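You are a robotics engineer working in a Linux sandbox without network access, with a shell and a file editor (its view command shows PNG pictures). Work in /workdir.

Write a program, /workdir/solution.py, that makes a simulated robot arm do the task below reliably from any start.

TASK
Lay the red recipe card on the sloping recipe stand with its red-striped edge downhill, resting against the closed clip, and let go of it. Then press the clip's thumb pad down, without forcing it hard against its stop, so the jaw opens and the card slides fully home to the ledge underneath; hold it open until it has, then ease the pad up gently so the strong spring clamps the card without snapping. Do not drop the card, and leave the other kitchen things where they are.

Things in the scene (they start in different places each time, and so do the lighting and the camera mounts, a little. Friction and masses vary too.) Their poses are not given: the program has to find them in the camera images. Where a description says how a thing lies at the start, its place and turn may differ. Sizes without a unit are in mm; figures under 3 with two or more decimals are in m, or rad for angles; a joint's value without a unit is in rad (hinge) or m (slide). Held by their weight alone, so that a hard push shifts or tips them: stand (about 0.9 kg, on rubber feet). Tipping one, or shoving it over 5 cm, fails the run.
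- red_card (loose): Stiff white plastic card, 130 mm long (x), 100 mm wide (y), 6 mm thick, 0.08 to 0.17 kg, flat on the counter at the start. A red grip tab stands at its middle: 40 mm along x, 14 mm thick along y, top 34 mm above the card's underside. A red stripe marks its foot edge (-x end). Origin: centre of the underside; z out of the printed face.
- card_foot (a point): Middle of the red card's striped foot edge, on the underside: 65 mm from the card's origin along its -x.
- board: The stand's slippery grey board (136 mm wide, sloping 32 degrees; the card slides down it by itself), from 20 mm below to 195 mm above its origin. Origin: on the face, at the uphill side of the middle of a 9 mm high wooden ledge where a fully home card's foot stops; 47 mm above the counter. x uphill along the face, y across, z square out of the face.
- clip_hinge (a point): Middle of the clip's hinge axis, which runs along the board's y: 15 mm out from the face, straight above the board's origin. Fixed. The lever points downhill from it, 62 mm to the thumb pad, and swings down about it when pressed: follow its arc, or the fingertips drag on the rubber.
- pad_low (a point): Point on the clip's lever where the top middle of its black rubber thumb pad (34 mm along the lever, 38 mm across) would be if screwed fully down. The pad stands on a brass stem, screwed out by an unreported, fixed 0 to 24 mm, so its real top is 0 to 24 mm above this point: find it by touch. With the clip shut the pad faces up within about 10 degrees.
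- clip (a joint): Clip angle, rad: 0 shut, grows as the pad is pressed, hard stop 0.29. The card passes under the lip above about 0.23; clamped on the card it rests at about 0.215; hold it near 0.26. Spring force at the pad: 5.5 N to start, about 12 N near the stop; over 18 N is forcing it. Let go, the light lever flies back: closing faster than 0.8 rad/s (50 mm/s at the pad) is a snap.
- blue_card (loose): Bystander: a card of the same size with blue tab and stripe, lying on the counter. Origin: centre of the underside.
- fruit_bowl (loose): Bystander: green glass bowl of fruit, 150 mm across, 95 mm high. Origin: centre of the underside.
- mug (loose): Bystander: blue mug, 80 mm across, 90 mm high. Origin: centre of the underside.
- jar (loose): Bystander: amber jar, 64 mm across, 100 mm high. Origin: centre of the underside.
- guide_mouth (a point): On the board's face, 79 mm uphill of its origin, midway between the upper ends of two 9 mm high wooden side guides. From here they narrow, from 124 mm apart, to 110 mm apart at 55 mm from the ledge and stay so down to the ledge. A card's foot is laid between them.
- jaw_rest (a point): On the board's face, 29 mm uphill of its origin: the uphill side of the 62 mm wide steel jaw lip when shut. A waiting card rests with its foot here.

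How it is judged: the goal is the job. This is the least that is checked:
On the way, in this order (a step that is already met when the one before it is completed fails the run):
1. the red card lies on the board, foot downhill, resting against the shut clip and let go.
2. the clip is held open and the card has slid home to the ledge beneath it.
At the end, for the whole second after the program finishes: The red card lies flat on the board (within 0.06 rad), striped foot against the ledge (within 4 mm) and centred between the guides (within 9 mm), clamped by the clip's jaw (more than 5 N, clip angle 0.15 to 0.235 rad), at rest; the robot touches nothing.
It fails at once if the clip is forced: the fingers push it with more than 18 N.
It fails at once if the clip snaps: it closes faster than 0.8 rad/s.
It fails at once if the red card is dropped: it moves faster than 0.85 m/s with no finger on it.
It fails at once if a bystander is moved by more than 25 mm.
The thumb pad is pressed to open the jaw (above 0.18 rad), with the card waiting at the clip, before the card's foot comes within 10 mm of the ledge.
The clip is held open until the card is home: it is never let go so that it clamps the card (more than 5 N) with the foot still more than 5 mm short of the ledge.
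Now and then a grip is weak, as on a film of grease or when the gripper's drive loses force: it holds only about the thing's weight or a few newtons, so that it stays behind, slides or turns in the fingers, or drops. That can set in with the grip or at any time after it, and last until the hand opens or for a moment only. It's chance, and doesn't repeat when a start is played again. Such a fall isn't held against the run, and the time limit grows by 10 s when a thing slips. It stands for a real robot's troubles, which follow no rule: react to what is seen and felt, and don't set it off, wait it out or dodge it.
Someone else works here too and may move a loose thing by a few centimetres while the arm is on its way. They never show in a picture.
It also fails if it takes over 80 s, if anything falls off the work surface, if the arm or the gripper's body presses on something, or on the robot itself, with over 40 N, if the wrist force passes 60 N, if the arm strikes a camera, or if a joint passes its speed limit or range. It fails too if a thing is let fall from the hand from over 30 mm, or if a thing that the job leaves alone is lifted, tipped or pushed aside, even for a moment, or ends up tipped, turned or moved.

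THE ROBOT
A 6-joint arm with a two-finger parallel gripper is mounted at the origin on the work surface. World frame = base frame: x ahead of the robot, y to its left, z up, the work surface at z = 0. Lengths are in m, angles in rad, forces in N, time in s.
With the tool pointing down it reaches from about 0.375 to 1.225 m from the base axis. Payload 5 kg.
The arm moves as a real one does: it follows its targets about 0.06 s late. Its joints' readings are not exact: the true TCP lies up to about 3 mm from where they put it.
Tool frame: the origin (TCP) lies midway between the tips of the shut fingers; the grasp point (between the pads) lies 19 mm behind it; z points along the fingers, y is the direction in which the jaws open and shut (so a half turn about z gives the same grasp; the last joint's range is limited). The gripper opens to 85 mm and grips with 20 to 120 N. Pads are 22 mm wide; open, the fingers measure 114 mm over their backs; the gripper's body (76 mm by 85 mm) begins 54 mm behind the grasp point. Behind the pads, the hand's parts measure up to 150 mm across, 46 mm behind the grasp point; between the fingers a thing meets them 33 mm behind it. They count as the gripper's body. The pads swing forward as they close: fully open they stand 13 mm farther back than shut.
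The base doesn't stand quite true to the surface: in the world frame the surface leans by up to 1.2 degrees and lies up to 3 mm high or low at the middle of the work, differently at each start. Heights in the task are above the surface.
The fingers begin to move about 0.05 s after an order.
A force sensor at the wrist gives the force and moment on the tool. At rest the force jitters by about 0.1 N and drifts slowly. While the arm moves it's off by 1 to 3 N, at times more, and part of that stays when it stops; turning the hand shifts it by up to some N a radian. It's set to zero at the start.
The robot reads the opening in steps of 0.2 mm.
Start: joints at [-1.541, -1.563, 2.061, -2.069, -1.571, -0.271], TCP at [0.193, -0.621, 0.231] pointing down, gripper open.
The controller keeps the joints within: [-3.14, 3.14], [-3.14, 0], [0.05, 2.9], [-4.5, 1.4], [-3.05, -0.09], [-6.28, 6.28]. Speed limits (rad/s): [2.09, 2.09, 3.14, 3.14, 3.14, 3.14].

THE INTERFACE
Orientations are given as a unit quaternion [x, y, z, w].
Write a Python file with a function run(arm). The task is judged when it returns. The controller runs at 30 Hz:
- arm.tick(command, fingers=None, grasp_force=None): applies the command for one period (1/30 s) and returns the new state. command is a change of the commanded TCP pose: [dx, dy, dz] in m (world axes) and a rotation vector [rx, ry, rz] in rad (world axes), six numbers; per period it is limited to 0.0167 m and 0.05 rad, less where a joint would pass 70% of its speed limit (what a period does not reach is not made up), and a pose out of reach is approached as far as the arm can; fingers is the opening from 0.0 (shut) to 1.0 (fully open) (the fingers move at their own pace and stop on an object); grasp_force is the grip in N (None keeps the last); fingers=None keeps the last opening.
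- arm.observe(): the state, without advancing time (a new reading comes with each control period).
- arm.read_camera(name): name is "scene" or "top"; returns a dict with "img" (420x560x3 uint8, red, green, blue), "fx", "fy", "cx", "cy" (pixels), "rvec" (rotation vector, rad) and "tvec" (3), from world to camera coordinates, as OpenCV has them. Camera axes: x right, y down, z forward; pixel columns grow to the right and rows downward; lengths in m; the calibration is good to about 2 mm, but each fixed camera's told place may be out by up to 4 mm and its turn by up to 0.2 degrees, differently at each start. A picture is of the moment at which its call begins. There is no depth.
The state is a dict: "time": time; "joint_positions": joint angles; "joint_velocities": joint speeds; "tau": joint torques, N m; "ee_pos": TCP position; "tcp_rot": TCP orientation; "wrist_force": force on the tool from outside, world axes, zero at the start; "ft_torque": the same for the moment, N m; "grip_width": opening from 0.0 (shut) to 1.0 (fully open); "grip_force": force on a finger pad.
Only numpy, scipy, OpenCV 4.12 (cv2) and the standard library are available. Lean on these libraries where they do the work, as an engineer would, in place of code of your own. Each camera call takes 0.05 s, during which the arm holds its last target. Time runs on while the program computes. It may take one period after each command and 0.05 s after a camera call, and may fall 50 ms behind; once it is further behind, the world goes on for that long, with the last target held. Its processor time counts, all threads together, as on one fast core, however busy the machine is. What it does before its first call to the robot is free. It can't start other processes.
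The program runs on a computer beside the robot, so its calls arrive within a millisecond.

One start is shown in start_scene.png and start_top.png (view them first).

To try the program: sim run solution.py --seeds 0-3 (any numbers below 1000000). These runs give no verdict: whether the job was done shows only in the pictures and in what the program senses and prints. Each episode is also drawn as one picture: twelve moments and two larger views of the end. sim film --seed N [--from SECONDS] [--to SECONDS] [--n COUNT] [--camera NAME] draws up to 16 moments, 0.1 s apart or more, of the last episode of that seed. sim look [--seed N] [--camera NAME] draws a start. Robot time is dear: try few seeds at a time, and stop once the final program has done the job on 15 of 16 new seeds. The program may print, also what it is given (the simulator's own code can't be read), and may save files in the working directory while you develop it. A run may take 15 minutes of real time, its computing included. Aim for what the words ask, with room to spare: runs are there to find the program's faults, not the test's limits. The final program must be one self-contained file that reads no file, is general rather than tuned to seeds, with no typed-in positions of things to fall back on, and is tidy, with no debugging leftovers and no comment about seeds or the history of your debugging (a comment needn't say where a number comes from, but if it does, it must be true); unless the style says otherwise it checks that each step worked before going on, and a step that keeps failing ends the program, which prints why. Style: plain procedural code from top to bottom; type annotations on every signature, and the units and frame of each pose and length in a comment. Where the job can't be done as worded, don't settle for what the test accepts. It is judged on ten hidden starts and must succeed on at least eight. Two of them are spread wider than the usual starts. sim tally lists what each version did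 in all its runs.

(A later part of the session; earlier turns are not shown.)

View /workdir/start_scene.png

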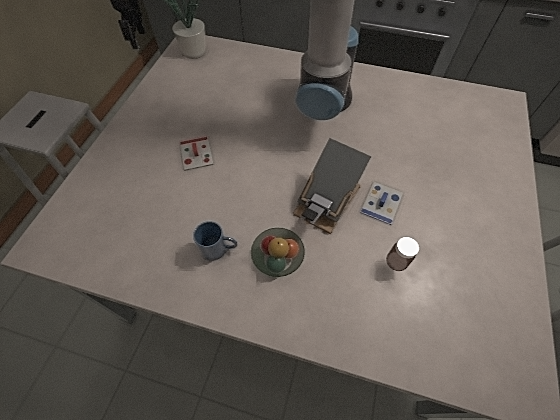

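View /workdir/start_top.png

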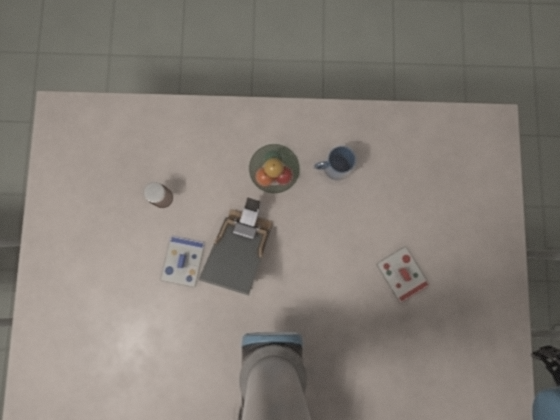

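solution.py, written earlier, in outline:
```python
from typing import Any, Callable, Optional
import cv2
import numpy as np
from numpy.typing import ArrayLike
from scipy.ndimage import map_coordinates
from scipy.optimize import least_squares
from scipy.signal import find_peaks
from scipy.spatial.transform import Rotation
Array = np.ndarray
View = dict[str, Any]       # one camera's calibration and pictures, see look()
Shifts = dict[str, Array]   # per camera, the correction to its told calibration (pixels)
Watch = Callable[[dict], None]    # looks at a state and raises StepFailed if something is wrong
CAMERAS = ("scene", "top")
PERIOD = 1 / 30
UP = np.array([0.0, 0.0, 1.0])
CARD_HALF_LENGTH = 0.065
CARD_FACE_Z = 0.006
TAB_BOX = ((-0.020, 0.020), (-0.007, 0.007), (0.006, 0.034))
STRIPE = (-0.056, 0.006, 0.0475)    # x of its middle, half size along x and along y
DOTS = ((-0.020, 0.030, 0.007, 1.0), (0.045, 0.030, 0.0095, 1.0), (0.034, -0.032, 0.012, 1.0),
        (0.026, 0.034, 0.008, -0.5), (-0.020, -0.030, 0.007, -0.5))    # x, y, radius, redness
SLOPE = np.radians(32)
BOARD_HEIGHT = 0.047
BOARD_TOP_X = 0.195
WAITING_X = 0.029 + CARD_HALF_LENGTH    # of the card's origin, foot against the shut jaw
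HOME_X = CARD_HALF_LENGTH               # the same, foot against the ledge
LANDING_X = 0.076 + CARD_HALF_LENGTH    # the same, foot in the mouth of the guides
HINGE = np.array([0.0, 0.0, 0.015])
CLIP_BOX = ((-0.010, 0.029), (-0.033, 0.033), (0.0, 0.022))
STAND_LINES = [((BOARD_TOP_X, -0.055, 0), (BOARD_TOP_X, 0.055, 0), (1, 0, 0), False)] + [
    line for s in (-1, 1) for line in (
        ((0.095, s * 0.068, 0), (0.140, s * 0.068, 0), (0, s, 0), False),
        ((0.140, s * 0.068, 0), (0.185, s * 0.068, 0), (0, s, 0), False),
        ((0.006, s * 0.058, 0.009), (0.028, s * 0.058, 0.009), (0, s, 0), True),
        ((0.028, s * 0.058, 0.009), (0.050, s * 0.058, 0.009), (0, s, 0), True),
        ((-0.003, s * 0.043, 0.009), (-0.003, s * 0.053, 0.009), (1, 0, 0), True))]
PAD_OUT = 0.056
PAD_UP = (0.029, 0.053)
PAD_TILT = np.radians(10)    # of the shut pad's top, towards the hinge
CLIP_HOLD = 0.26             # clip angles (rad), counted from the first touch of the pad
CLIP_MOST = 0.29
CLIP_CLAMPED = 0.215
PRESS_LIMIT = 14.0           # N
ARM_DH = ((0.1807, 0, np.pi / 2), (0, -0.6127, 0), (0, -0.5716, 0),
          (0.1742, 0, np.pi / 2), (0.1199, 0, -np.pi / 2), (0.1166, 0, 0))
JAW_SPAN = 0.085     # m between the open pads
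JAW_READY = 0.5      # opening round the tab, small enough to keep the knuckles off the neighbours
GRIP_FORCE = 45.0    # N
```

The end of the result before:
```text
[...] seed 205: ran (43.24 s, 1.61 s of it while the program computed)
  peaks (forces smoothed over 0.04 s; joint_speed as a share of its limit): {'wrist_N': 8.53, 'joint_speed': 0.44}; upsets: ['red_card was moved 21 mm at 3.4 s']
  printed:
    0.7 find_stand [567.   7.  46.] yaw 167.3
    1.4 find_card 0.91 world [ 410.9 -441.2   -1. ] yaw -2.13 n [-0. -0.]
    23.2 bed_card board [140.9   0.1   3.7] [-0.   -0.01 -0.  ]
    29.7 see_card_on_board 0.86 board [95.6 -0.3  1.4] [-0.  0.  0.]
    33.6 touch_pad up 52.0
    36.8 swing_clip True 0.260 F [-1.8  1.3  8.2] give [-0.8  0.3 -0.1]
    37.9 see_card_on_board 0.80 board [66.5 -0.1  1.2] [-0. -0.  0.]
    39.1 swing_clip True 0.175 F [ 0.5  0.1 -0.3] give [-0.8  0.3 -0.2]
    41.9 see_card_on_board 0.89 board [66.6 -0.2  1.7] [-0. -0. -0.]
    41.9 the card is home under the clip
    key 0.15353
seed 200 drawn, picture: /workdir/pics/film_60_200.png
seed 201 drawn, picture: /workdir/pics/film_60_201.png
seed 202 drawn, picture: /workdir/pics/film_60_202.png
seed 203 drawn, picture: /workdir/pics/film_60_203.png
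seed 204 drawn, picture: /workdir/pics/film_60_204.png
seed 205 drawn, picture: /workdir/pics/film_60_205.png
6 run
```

```bash
cd /workdir; python3 plot.py 0.13164 25 44; cat > t6.py <<'E'
import pickle,sys
from solution import *
np.set_printoptions(precision=2,suppress=True,linewidth=200)
S,C,I=pickle.load(open('data/r%s.pkl'%sys.argv[1],'rb'));a,b=map(float,sys.argv[2:4])
S=[s for s in S if a<s['time']<b];P=tool_pose(S[0])
for s in S[::2]: print('%.2f %.3f'%(s['time'],np.linalg.norm(turn_between(P,tool_pose(s)))),(s['ee_pos']-P[:3,3])*1e3,s['wrist_force']-S[0]['wrist_force'],s['ft_torque']-S[0]['ft_torque'],round(s['grip_force'],1))
E
python3 t6.py 0.13164 33.7 35.6
```

View /workdir/pics/p.png

View /workdir/pics/i.png

```text
33.72 0.000 [0. 0. 0.] [0. 0. 0.] [0. 0. 0.] 0.0
33.78 0.000 [-0.02  0.01 -0.04] [-0.12 -0.1   0.17] [ 0.01 -0.02 -0.  ] 0.0
33.85 0.000 [-0.03  0.01 -0.04] [-0.04 -0.16  0.11] [ 0.01 -0.01 -0.  ] 0.0
33.92 0.000 [-0.03 -0.   -0.05] [ 0.01 -0.05  0.13] [-0.   -0.02 -0.01] 0.0
33.98 0.000 [-0.03  0.01 -0.04] [ 0.16 -0.38 -0.01] [ 0. -0. -0.] 0.0
34.05 0.001 [ 0.01  0.07 -0.63] [-0.71 -0.45 -0.05] [ 0.02  0.03 -0.01] 0.1
34.12 0.008 [ 0.28  0.04 -1.35] [-1.29  0.68  5.05] [0.23 0.28 0.05] 2.6
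34.18 0.017 [ 0.74  0.02 -1.79] [-2.11  0.18  5.  ] [0.32 0.47 0.09] 2.5
34.25 0.027 [ 1.13  0.03 -2.3 ] [-1.91  0.06  5.36] [0.33 0.51 0.09] 2.6
34.32 0.037 [ 1.51  0.07 -2.82] [-2.35  0.73  5.6 ] [0.35 0.51 0.1 ] 2.7
34.38 0.047 [ 1.88  0.1  -3.34] [-2.21  0.59  5.81] [0.37 0.5  0.1 ] 2.8
34.45 0.056 [ 2.24  0.12 -3.87] [-2.46  0.26  5.38] [0.39 0.49 0.08] 2.8
34.52 0.066 [ 2.59  0.14 -4.39] [-2.43  0.33  6.08] [0.44 0.5  0.09] 2.9
34.58 0.076 [ 2.94  0.15 -4.93] [-1.89  0.73  5.9 ] [0.45 0.5  0.08] 3.0
34.65 0.086 [ 3.28  0.19 -5.46] [-2.59  0.31  5.98] [0.48 0.49 0.09] 3.1
34.72 0.095 [ 3.63  0.2  -6.  ] [-3.09  0.77  6.24] [0.5  0.49 0.08] 3.2
34.78 0.105 [ 3.94  0.23 -6.54] [-3.03  0.62  6.73] [0.53 0.49 0.08] 3.2
34.85 0.115 [ 4.27  0.25 -7.08] [-2.43  0.67  6.96] [0.54 0.46 0.07] 3.3
34.92 0.125 [ 4.58  0.28 -7.61] [-2.8   0.16  7.34] [0.57 0.46 0.06] 3.4
34.98 0.134 [ 4.89  0.3  -8.17] [-4.34  0.68  9.59] [0.64 0.77 0.11] 4.6
35.05 0.144 [ 5.19  0.29 -8.61] [-6.49  0.34 14.37] [0.77 1.68 0.23] 7.0
35.12 0.150 [ 5.42  0.27 -8.86] [-7.91  0.44 15.32] [0.84 2.03 0.25] 7.6
35.18 0.151 [ 5.44  0.28 -8.9 ] [-7.53  0.38 15.72] [0.8  1.98 0.26] 7.7
35.25 0.151 [ 5.41  0.3  -8.88] [-7.43  0.12 15.46] [0.79 1.86 0.25] 7.6
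35.32 0.151 [ 5.4   0.28 -8.85] [-6.94  0.27 15.55] [0.81 1.83 0.23] 7.5
35.38 0.151 [ 5.4   0.28 -8.84] [-6.94  0.4  15.41] [0.82 1.81 0.22] 7.5
35.45 0.151 [ 5.41  0.28 -8.84] [-7.02  0.42 15.49] [0.85 1.8  0.22] 7.5
35.52 0.151 [ 5.41  0.29 -8.82] [-6.98  0.54 15.37] [0.88 1.79 0.23] 7.5
35.58 0.151 [ 5.4   0.29 -8.84] [-6.91  0.75 15.36] [0.87 1.79 0.21] 7.5
```

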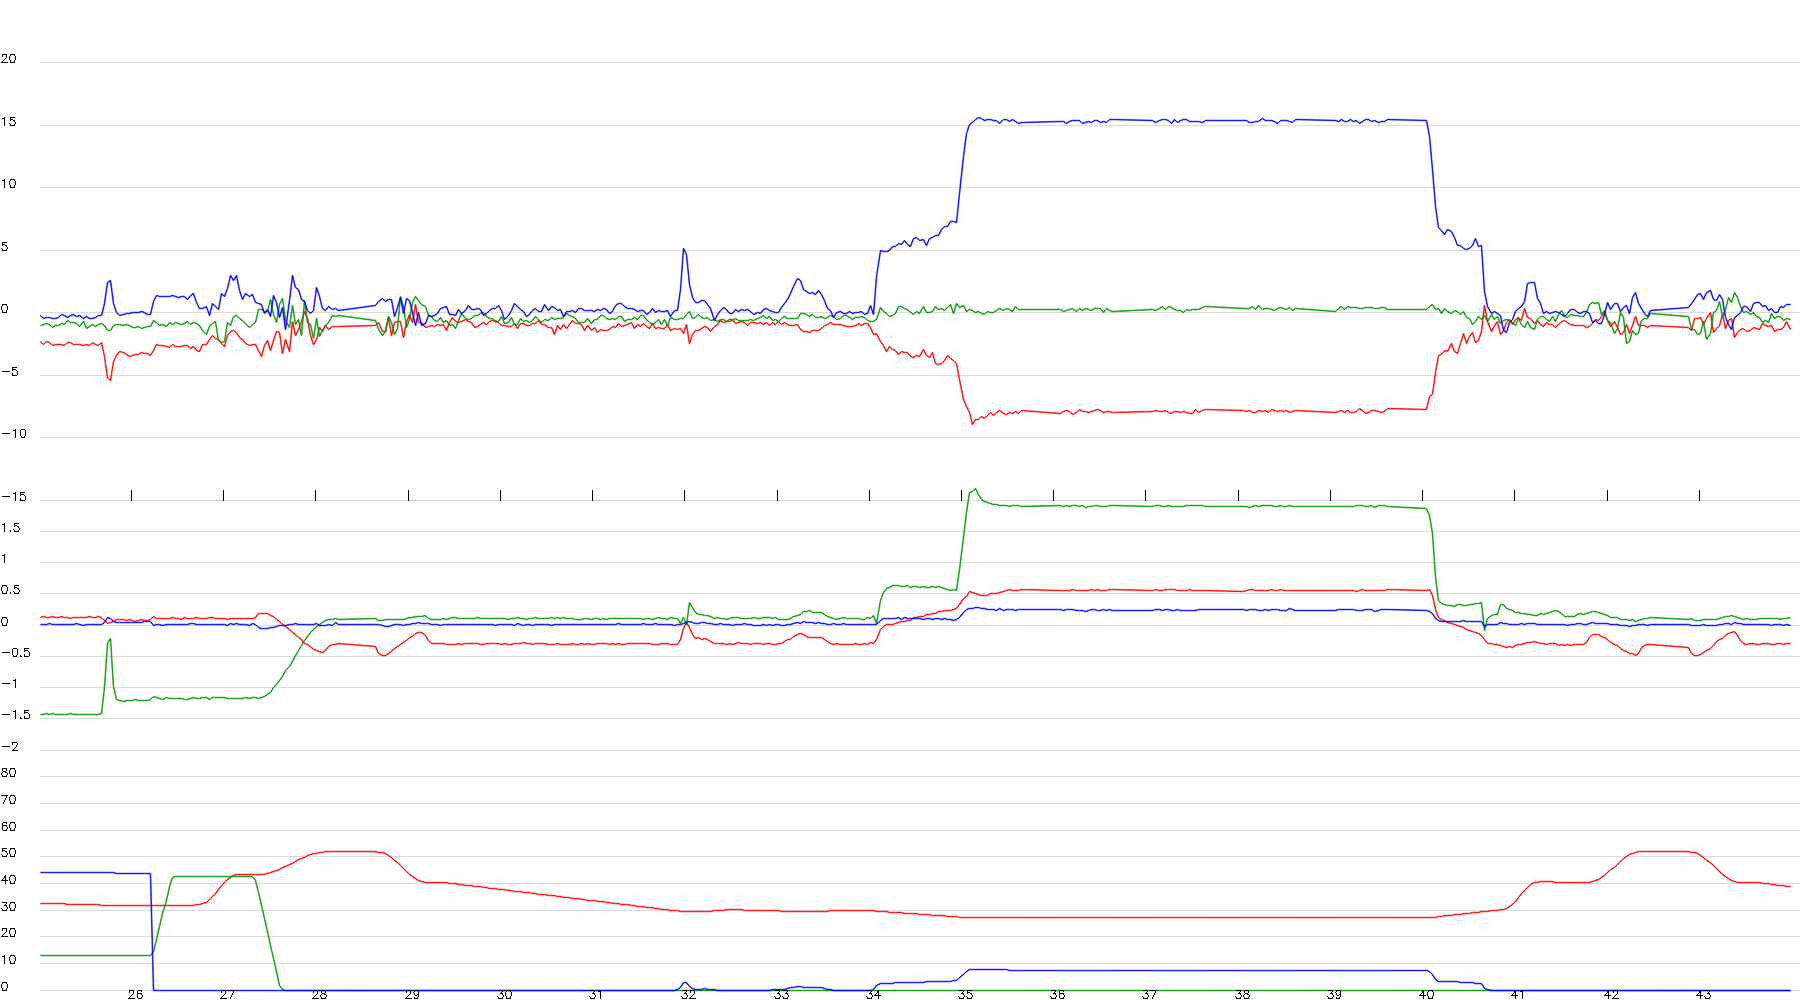

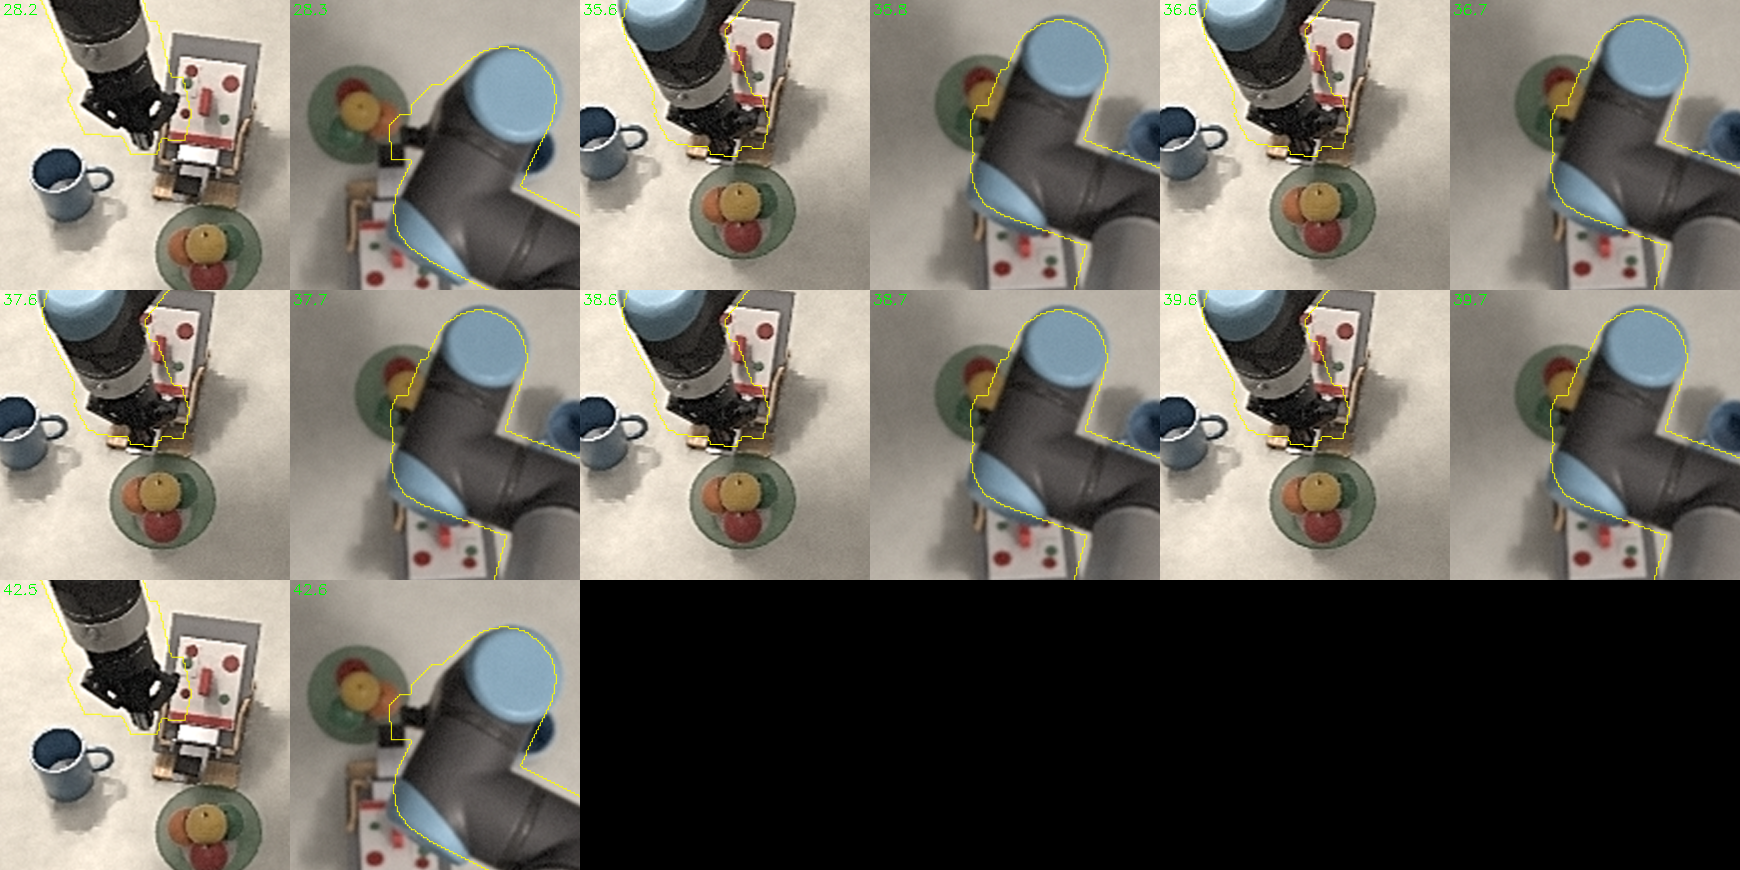

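```bash
cd /workdir; cat > t7.py <<'E'
import pickle,glob
from solution import *
np.set_printoptions(precision=1,suppress=True,linewidth=200)
class A:
    def __init__(s,f):
        d=pickle.load(open(f,'rb'));s.i=0
        s.d=d if isinstance(d,dict) else {'state':d[2][0][1],**{n:[r for m,_,r in d[2][:10] if m==n] for n in CAMERAS}}
    def observe(s): return s.d['state']
    def read_camera(s,n): s.i+=1;return s.d[n][s.i%2]
an=np.linspace(0,6.283,90);U=np.c_[np.cos(an),np.sin(an),0*an]
from scipy.optimize import minimize
for f in ['data/r0.13164.pkl']+sorted(glob.glob('st/*'))+sorted(glob.glob('data/s?.pkl'))+['data/r%s.pkl'%k for k in '0.15398 0.11898 0.17845 0.14682 0.15353'.split()]:
    a=A(f);B,sh=find_stand(look(a,{},2));V=look(a,sh,2);L=B@make_pose(HINGE,(0,SLOPE,0))
    g=-cv2.GaussianBlur(V[1]['red'],(0,0),3);im=a.d['top'][0]['img'].astype('f4');gr=(im[...,1]-np.maximum(im[...,0],im[...,2]))>5
    gr[:,:200]=0;gr[:,360:]=0;gr[230:]=0;gr[:112]=0
    c=back_project(V[1],np.argwhere(gr)[:,::-1].mean(0)[None],.06)[0]
    def sc(p): return -sum((np.log(sample(v['luma'],project(v,p[:3]+U*(p[3]+.003))))-np.log(sample(v['luma'],project(v,p[:3]+U*(p[3]-.003))))).mean() for v in V)
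    p=min(([c[0]+dx,c[1]+dy,.06,.075] for dx in np.arange(-.04,.04,.004) for dy in np.arange(-.04,.04,.004)),key=lambda p:sc(np.array(p)))
    r=minimize(lambda q:sc(q/1e3),np.array(p)*1e3,method='Nelder-Mead',options=dict(initial_simplex=np.array(p)*1e3+np.r_[np.zeros((1,4)),3*np.eye(4)]));q=transform(np.linalg.inv(L),r.x[:3]/1e3)*1e3
    print(f,r.x,q,'rim at out=%.0f'%(-q[0]-np.sqrt(max(0,75**2-max(0,abs(q[1])-21)**2))), round(r.fun,2))
    if '13164' in f:
        ims=[cv2.resize(cv2.getRectSubPix(np.mean([k['img'] for k in a.d[v['name']]],0).astype('f4'),(100,100),tuple(project(v,transform(L,(-.07,0,0))))),None,fx=8,fy=8,interpolation=2) for v in V]
        cv2.imwrite('pics/m.png',np.clip(np.hstack(ims)[...,::-1]*1.4,0,255).astype('u1'))
E
OMP_NUM_THREADS=1 python3 t7.py; sim film --seed 201 --from 33 --to 36 --n 4
```

View /workdir/pics/m.png

```text
data/r0.13164.pkl [719.9  26.6  50.7  73.9] [-130.2  -43.4   -8.8] rim at out=59 -0.85
st/0.08446.pkl [756.8  47.   48.2  74.1] [-158.7  -24.4  -10.6] rim at out=84 -0.98
st/0.09597.pkl [843.1 -41.5  47.7  74.3] [-214.5   42.8  -11.9] rim at out=143 -1.01
st/0.10269.pkl [733.1  12.9  50.   74.4] [-232.2    5.9  -10.5] rim at out=157 -0.93
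st/0.10745.pkl [770.3  59.2  52.   73.7] [-198.   -86.9   -7.9] rim at out=162 -1.15
st/0.12709.pkl [766.9  69.4  56.   73.7] [-232.1  115.1   -4.8] rim at out=232 -0.95
st/0.12804.pkl [760.1  49.6  48.3  74.4] [-205.8   18.7  -11.3] rim at out=131 -0.81
st/0.13287.pkl [775.1  27.   54.9  73.7] [-236.3   69.1   -4.9] rim at out=179 -0.88
st/0.13305.pkl [712.   23.   51.2  73.9] [-166.   -43.1   -6.1] rim at out=94 -1.08
st/0.13490.pkl [752.6 -16.2  53.2  74. ] [-83.3 152.4  -7.8] rim at out=83 -0.97
st/0.14168.pkl [723.8  -5.8  49.4  74.5] [-169.9  -98.7   -9.4] rim at out=170 -1.06
st/0.14231.pkl [748.5  53.7  56.   74.2] [-232.4  -86.3   -5. ] rim at out=196 -0.88
st/0.14623.pkl [810.2  49.6  48.   74. ] [-157.3  -61.3   -9.8] rim at out=94 -1.05
st/0.14999.pkl [712.5  49.9  54.8  73.9] [-154.4  -82.1   -6.6] rim at out=111 -0.97
st/0.15165.pkl [727.8 104.5  52.3  74.1] [-197.1 -201.6   -6.8] rim at out=197 -0.92
st/0.15329.pkl [638.2 115.9  54.4  74.3] [-136.9  -54.9   -5.4] rim at out=70 -0.78
st/0.15732.pkl [738.6  83.1  51.6  74. ] [-125.7   56.8  -10.5] rim at out=60 -0.97
st/0.16074.pkl [861.3 -77.   46.1  74.5] [-183.5  117.1  -10.5] rim at out=183 -0.82
st/0.16132.pkl [748.5  47.4  48.3  74.4] [-207.1  -62.3  -12.5] rim at out=144 -0.86
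st/0.16390.pkl [709.4  26.2  52.9  74.1] [-185.3   -3.7   -8.1] rim at out=110 -0.8
st/0.17003.pkl [755.5  48.9  49.8  74. ] [-166.5 -140.1  -10.4] rim at out=167 -0.92
st/0.17200.pkl [720.1  91.1  51.   74. ] [ -96.5 -203.1   -9. ] rim at out=97 -0.91
st/0.17233.pkl [799.6  75.9  54.1  74.2] [-123.4 -123.6   -6.6] rim at out=123 -0.8
st/0.17369.pkl [709.8  63.8  48.9  74.2] [-123.8 -166.2   -9.7] rim at out=124 -1.01
st/0.17473.pkl [749.5 -16.6  52.2  74.2] [-64.  169.9  -8.3] rim at out=64 -0.97
st/0.17897.pkl [771.8  -7.   51.   74.1] [-164.    72.5   -9.7] rim at out=109 -0.97
st/0.18435.pkl [760.1  63.3  50.9  74.3] [-132.5 -137.7   -8.2] rim at out=133 -0.97
st/0.18676.pkl [769.6  44.9  50.   74.5] [-261.2  -65.5   -8.6] rim at out=201 -0.94
st/0.18931.pkl [727.3  68.1  56.2  74.2] [-158.2 -177.5   -5.4] rim at out=158 -0.97
st/0.19070.pkl [754.9  27.4  52.8  74.2] [-203.9   33.9   -8.6] rim at out=130 -0.94
st/0.19971.pkl [742.   -3.9  52.   74.1] [-154.8   76.4   -8.8] rim at out=104 -0.91
st/0.20152.pkl [732.6   3.5  52.4  74. ] [-223.1   31.4   -8.3] rim at out=149 -0.76
st/0.20691.pkl [744.3  73.1  51.8  74.2] [ -87.1 -141.8   -6.9] rim at out=87 -0.83
data/s0.pkl [717.4  49.9  54.4  74.1] [ -98.2 -171.3   -7. ] rim at out=98 -0.86
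data/s1.pkl [768.2   3.5  47.3  74. ] [-184.4   52.5  -12.6] rim at out=116 -1.06
data/s2.pkl [746.8  12.8  56.4  73.8] [-151.8 -108.9   -3.9] rim at out=152 -0.91
data/s3.pkl [774.9  35.   55.6  73.7] [-229.8 -107.    -3.6] rim at out=230 -1.01
data/s4.pkl [777.1  83.1  48.3  74.4] [-110.5 -145.   -11. ] rim at out=110 -0.8
data/s5.pkl [773.5  43.3  50.5  74.4] [-222.3  -15.8  -10.5] rim at out=147 -0.89
data/s6.pkl [797.6 100.7  46.3  74.8] [-175.9  -54.9  -12.8] rim at out=109 -0.73
data/s7.pkl [718.6  70.2  52.9  74.1] [ -81.  -149.8   -6.9] rim at out=81 -0.98
data/r0.15398.pkl [773.7  48.9  53.3  74.5] [-135.1 -102.7   -7.3] rim at out=135 -0.87
data/r0.11898.pkl [730.5  20.   50.1  74. ] [-238.   -46.5   -9.9] rim at out=167 -0.95
data/r0.17845.pkl [756.9  50.5  52.1  74.4] [-113.5 -119.6   -8.3] rim at out=114 -0.84
data/r0.14682.pkl [755.5  23.9  50.8  74.3] [-228.4   53.3  -10.2] rim at out=161 -0.9
data/r0.15353.pkl [710.8 106.   51.8  74.4] [-111.2 -128.    -7.2] rim at out=111 -0.99
picture: /workdir/pics/part_1_201.png
```

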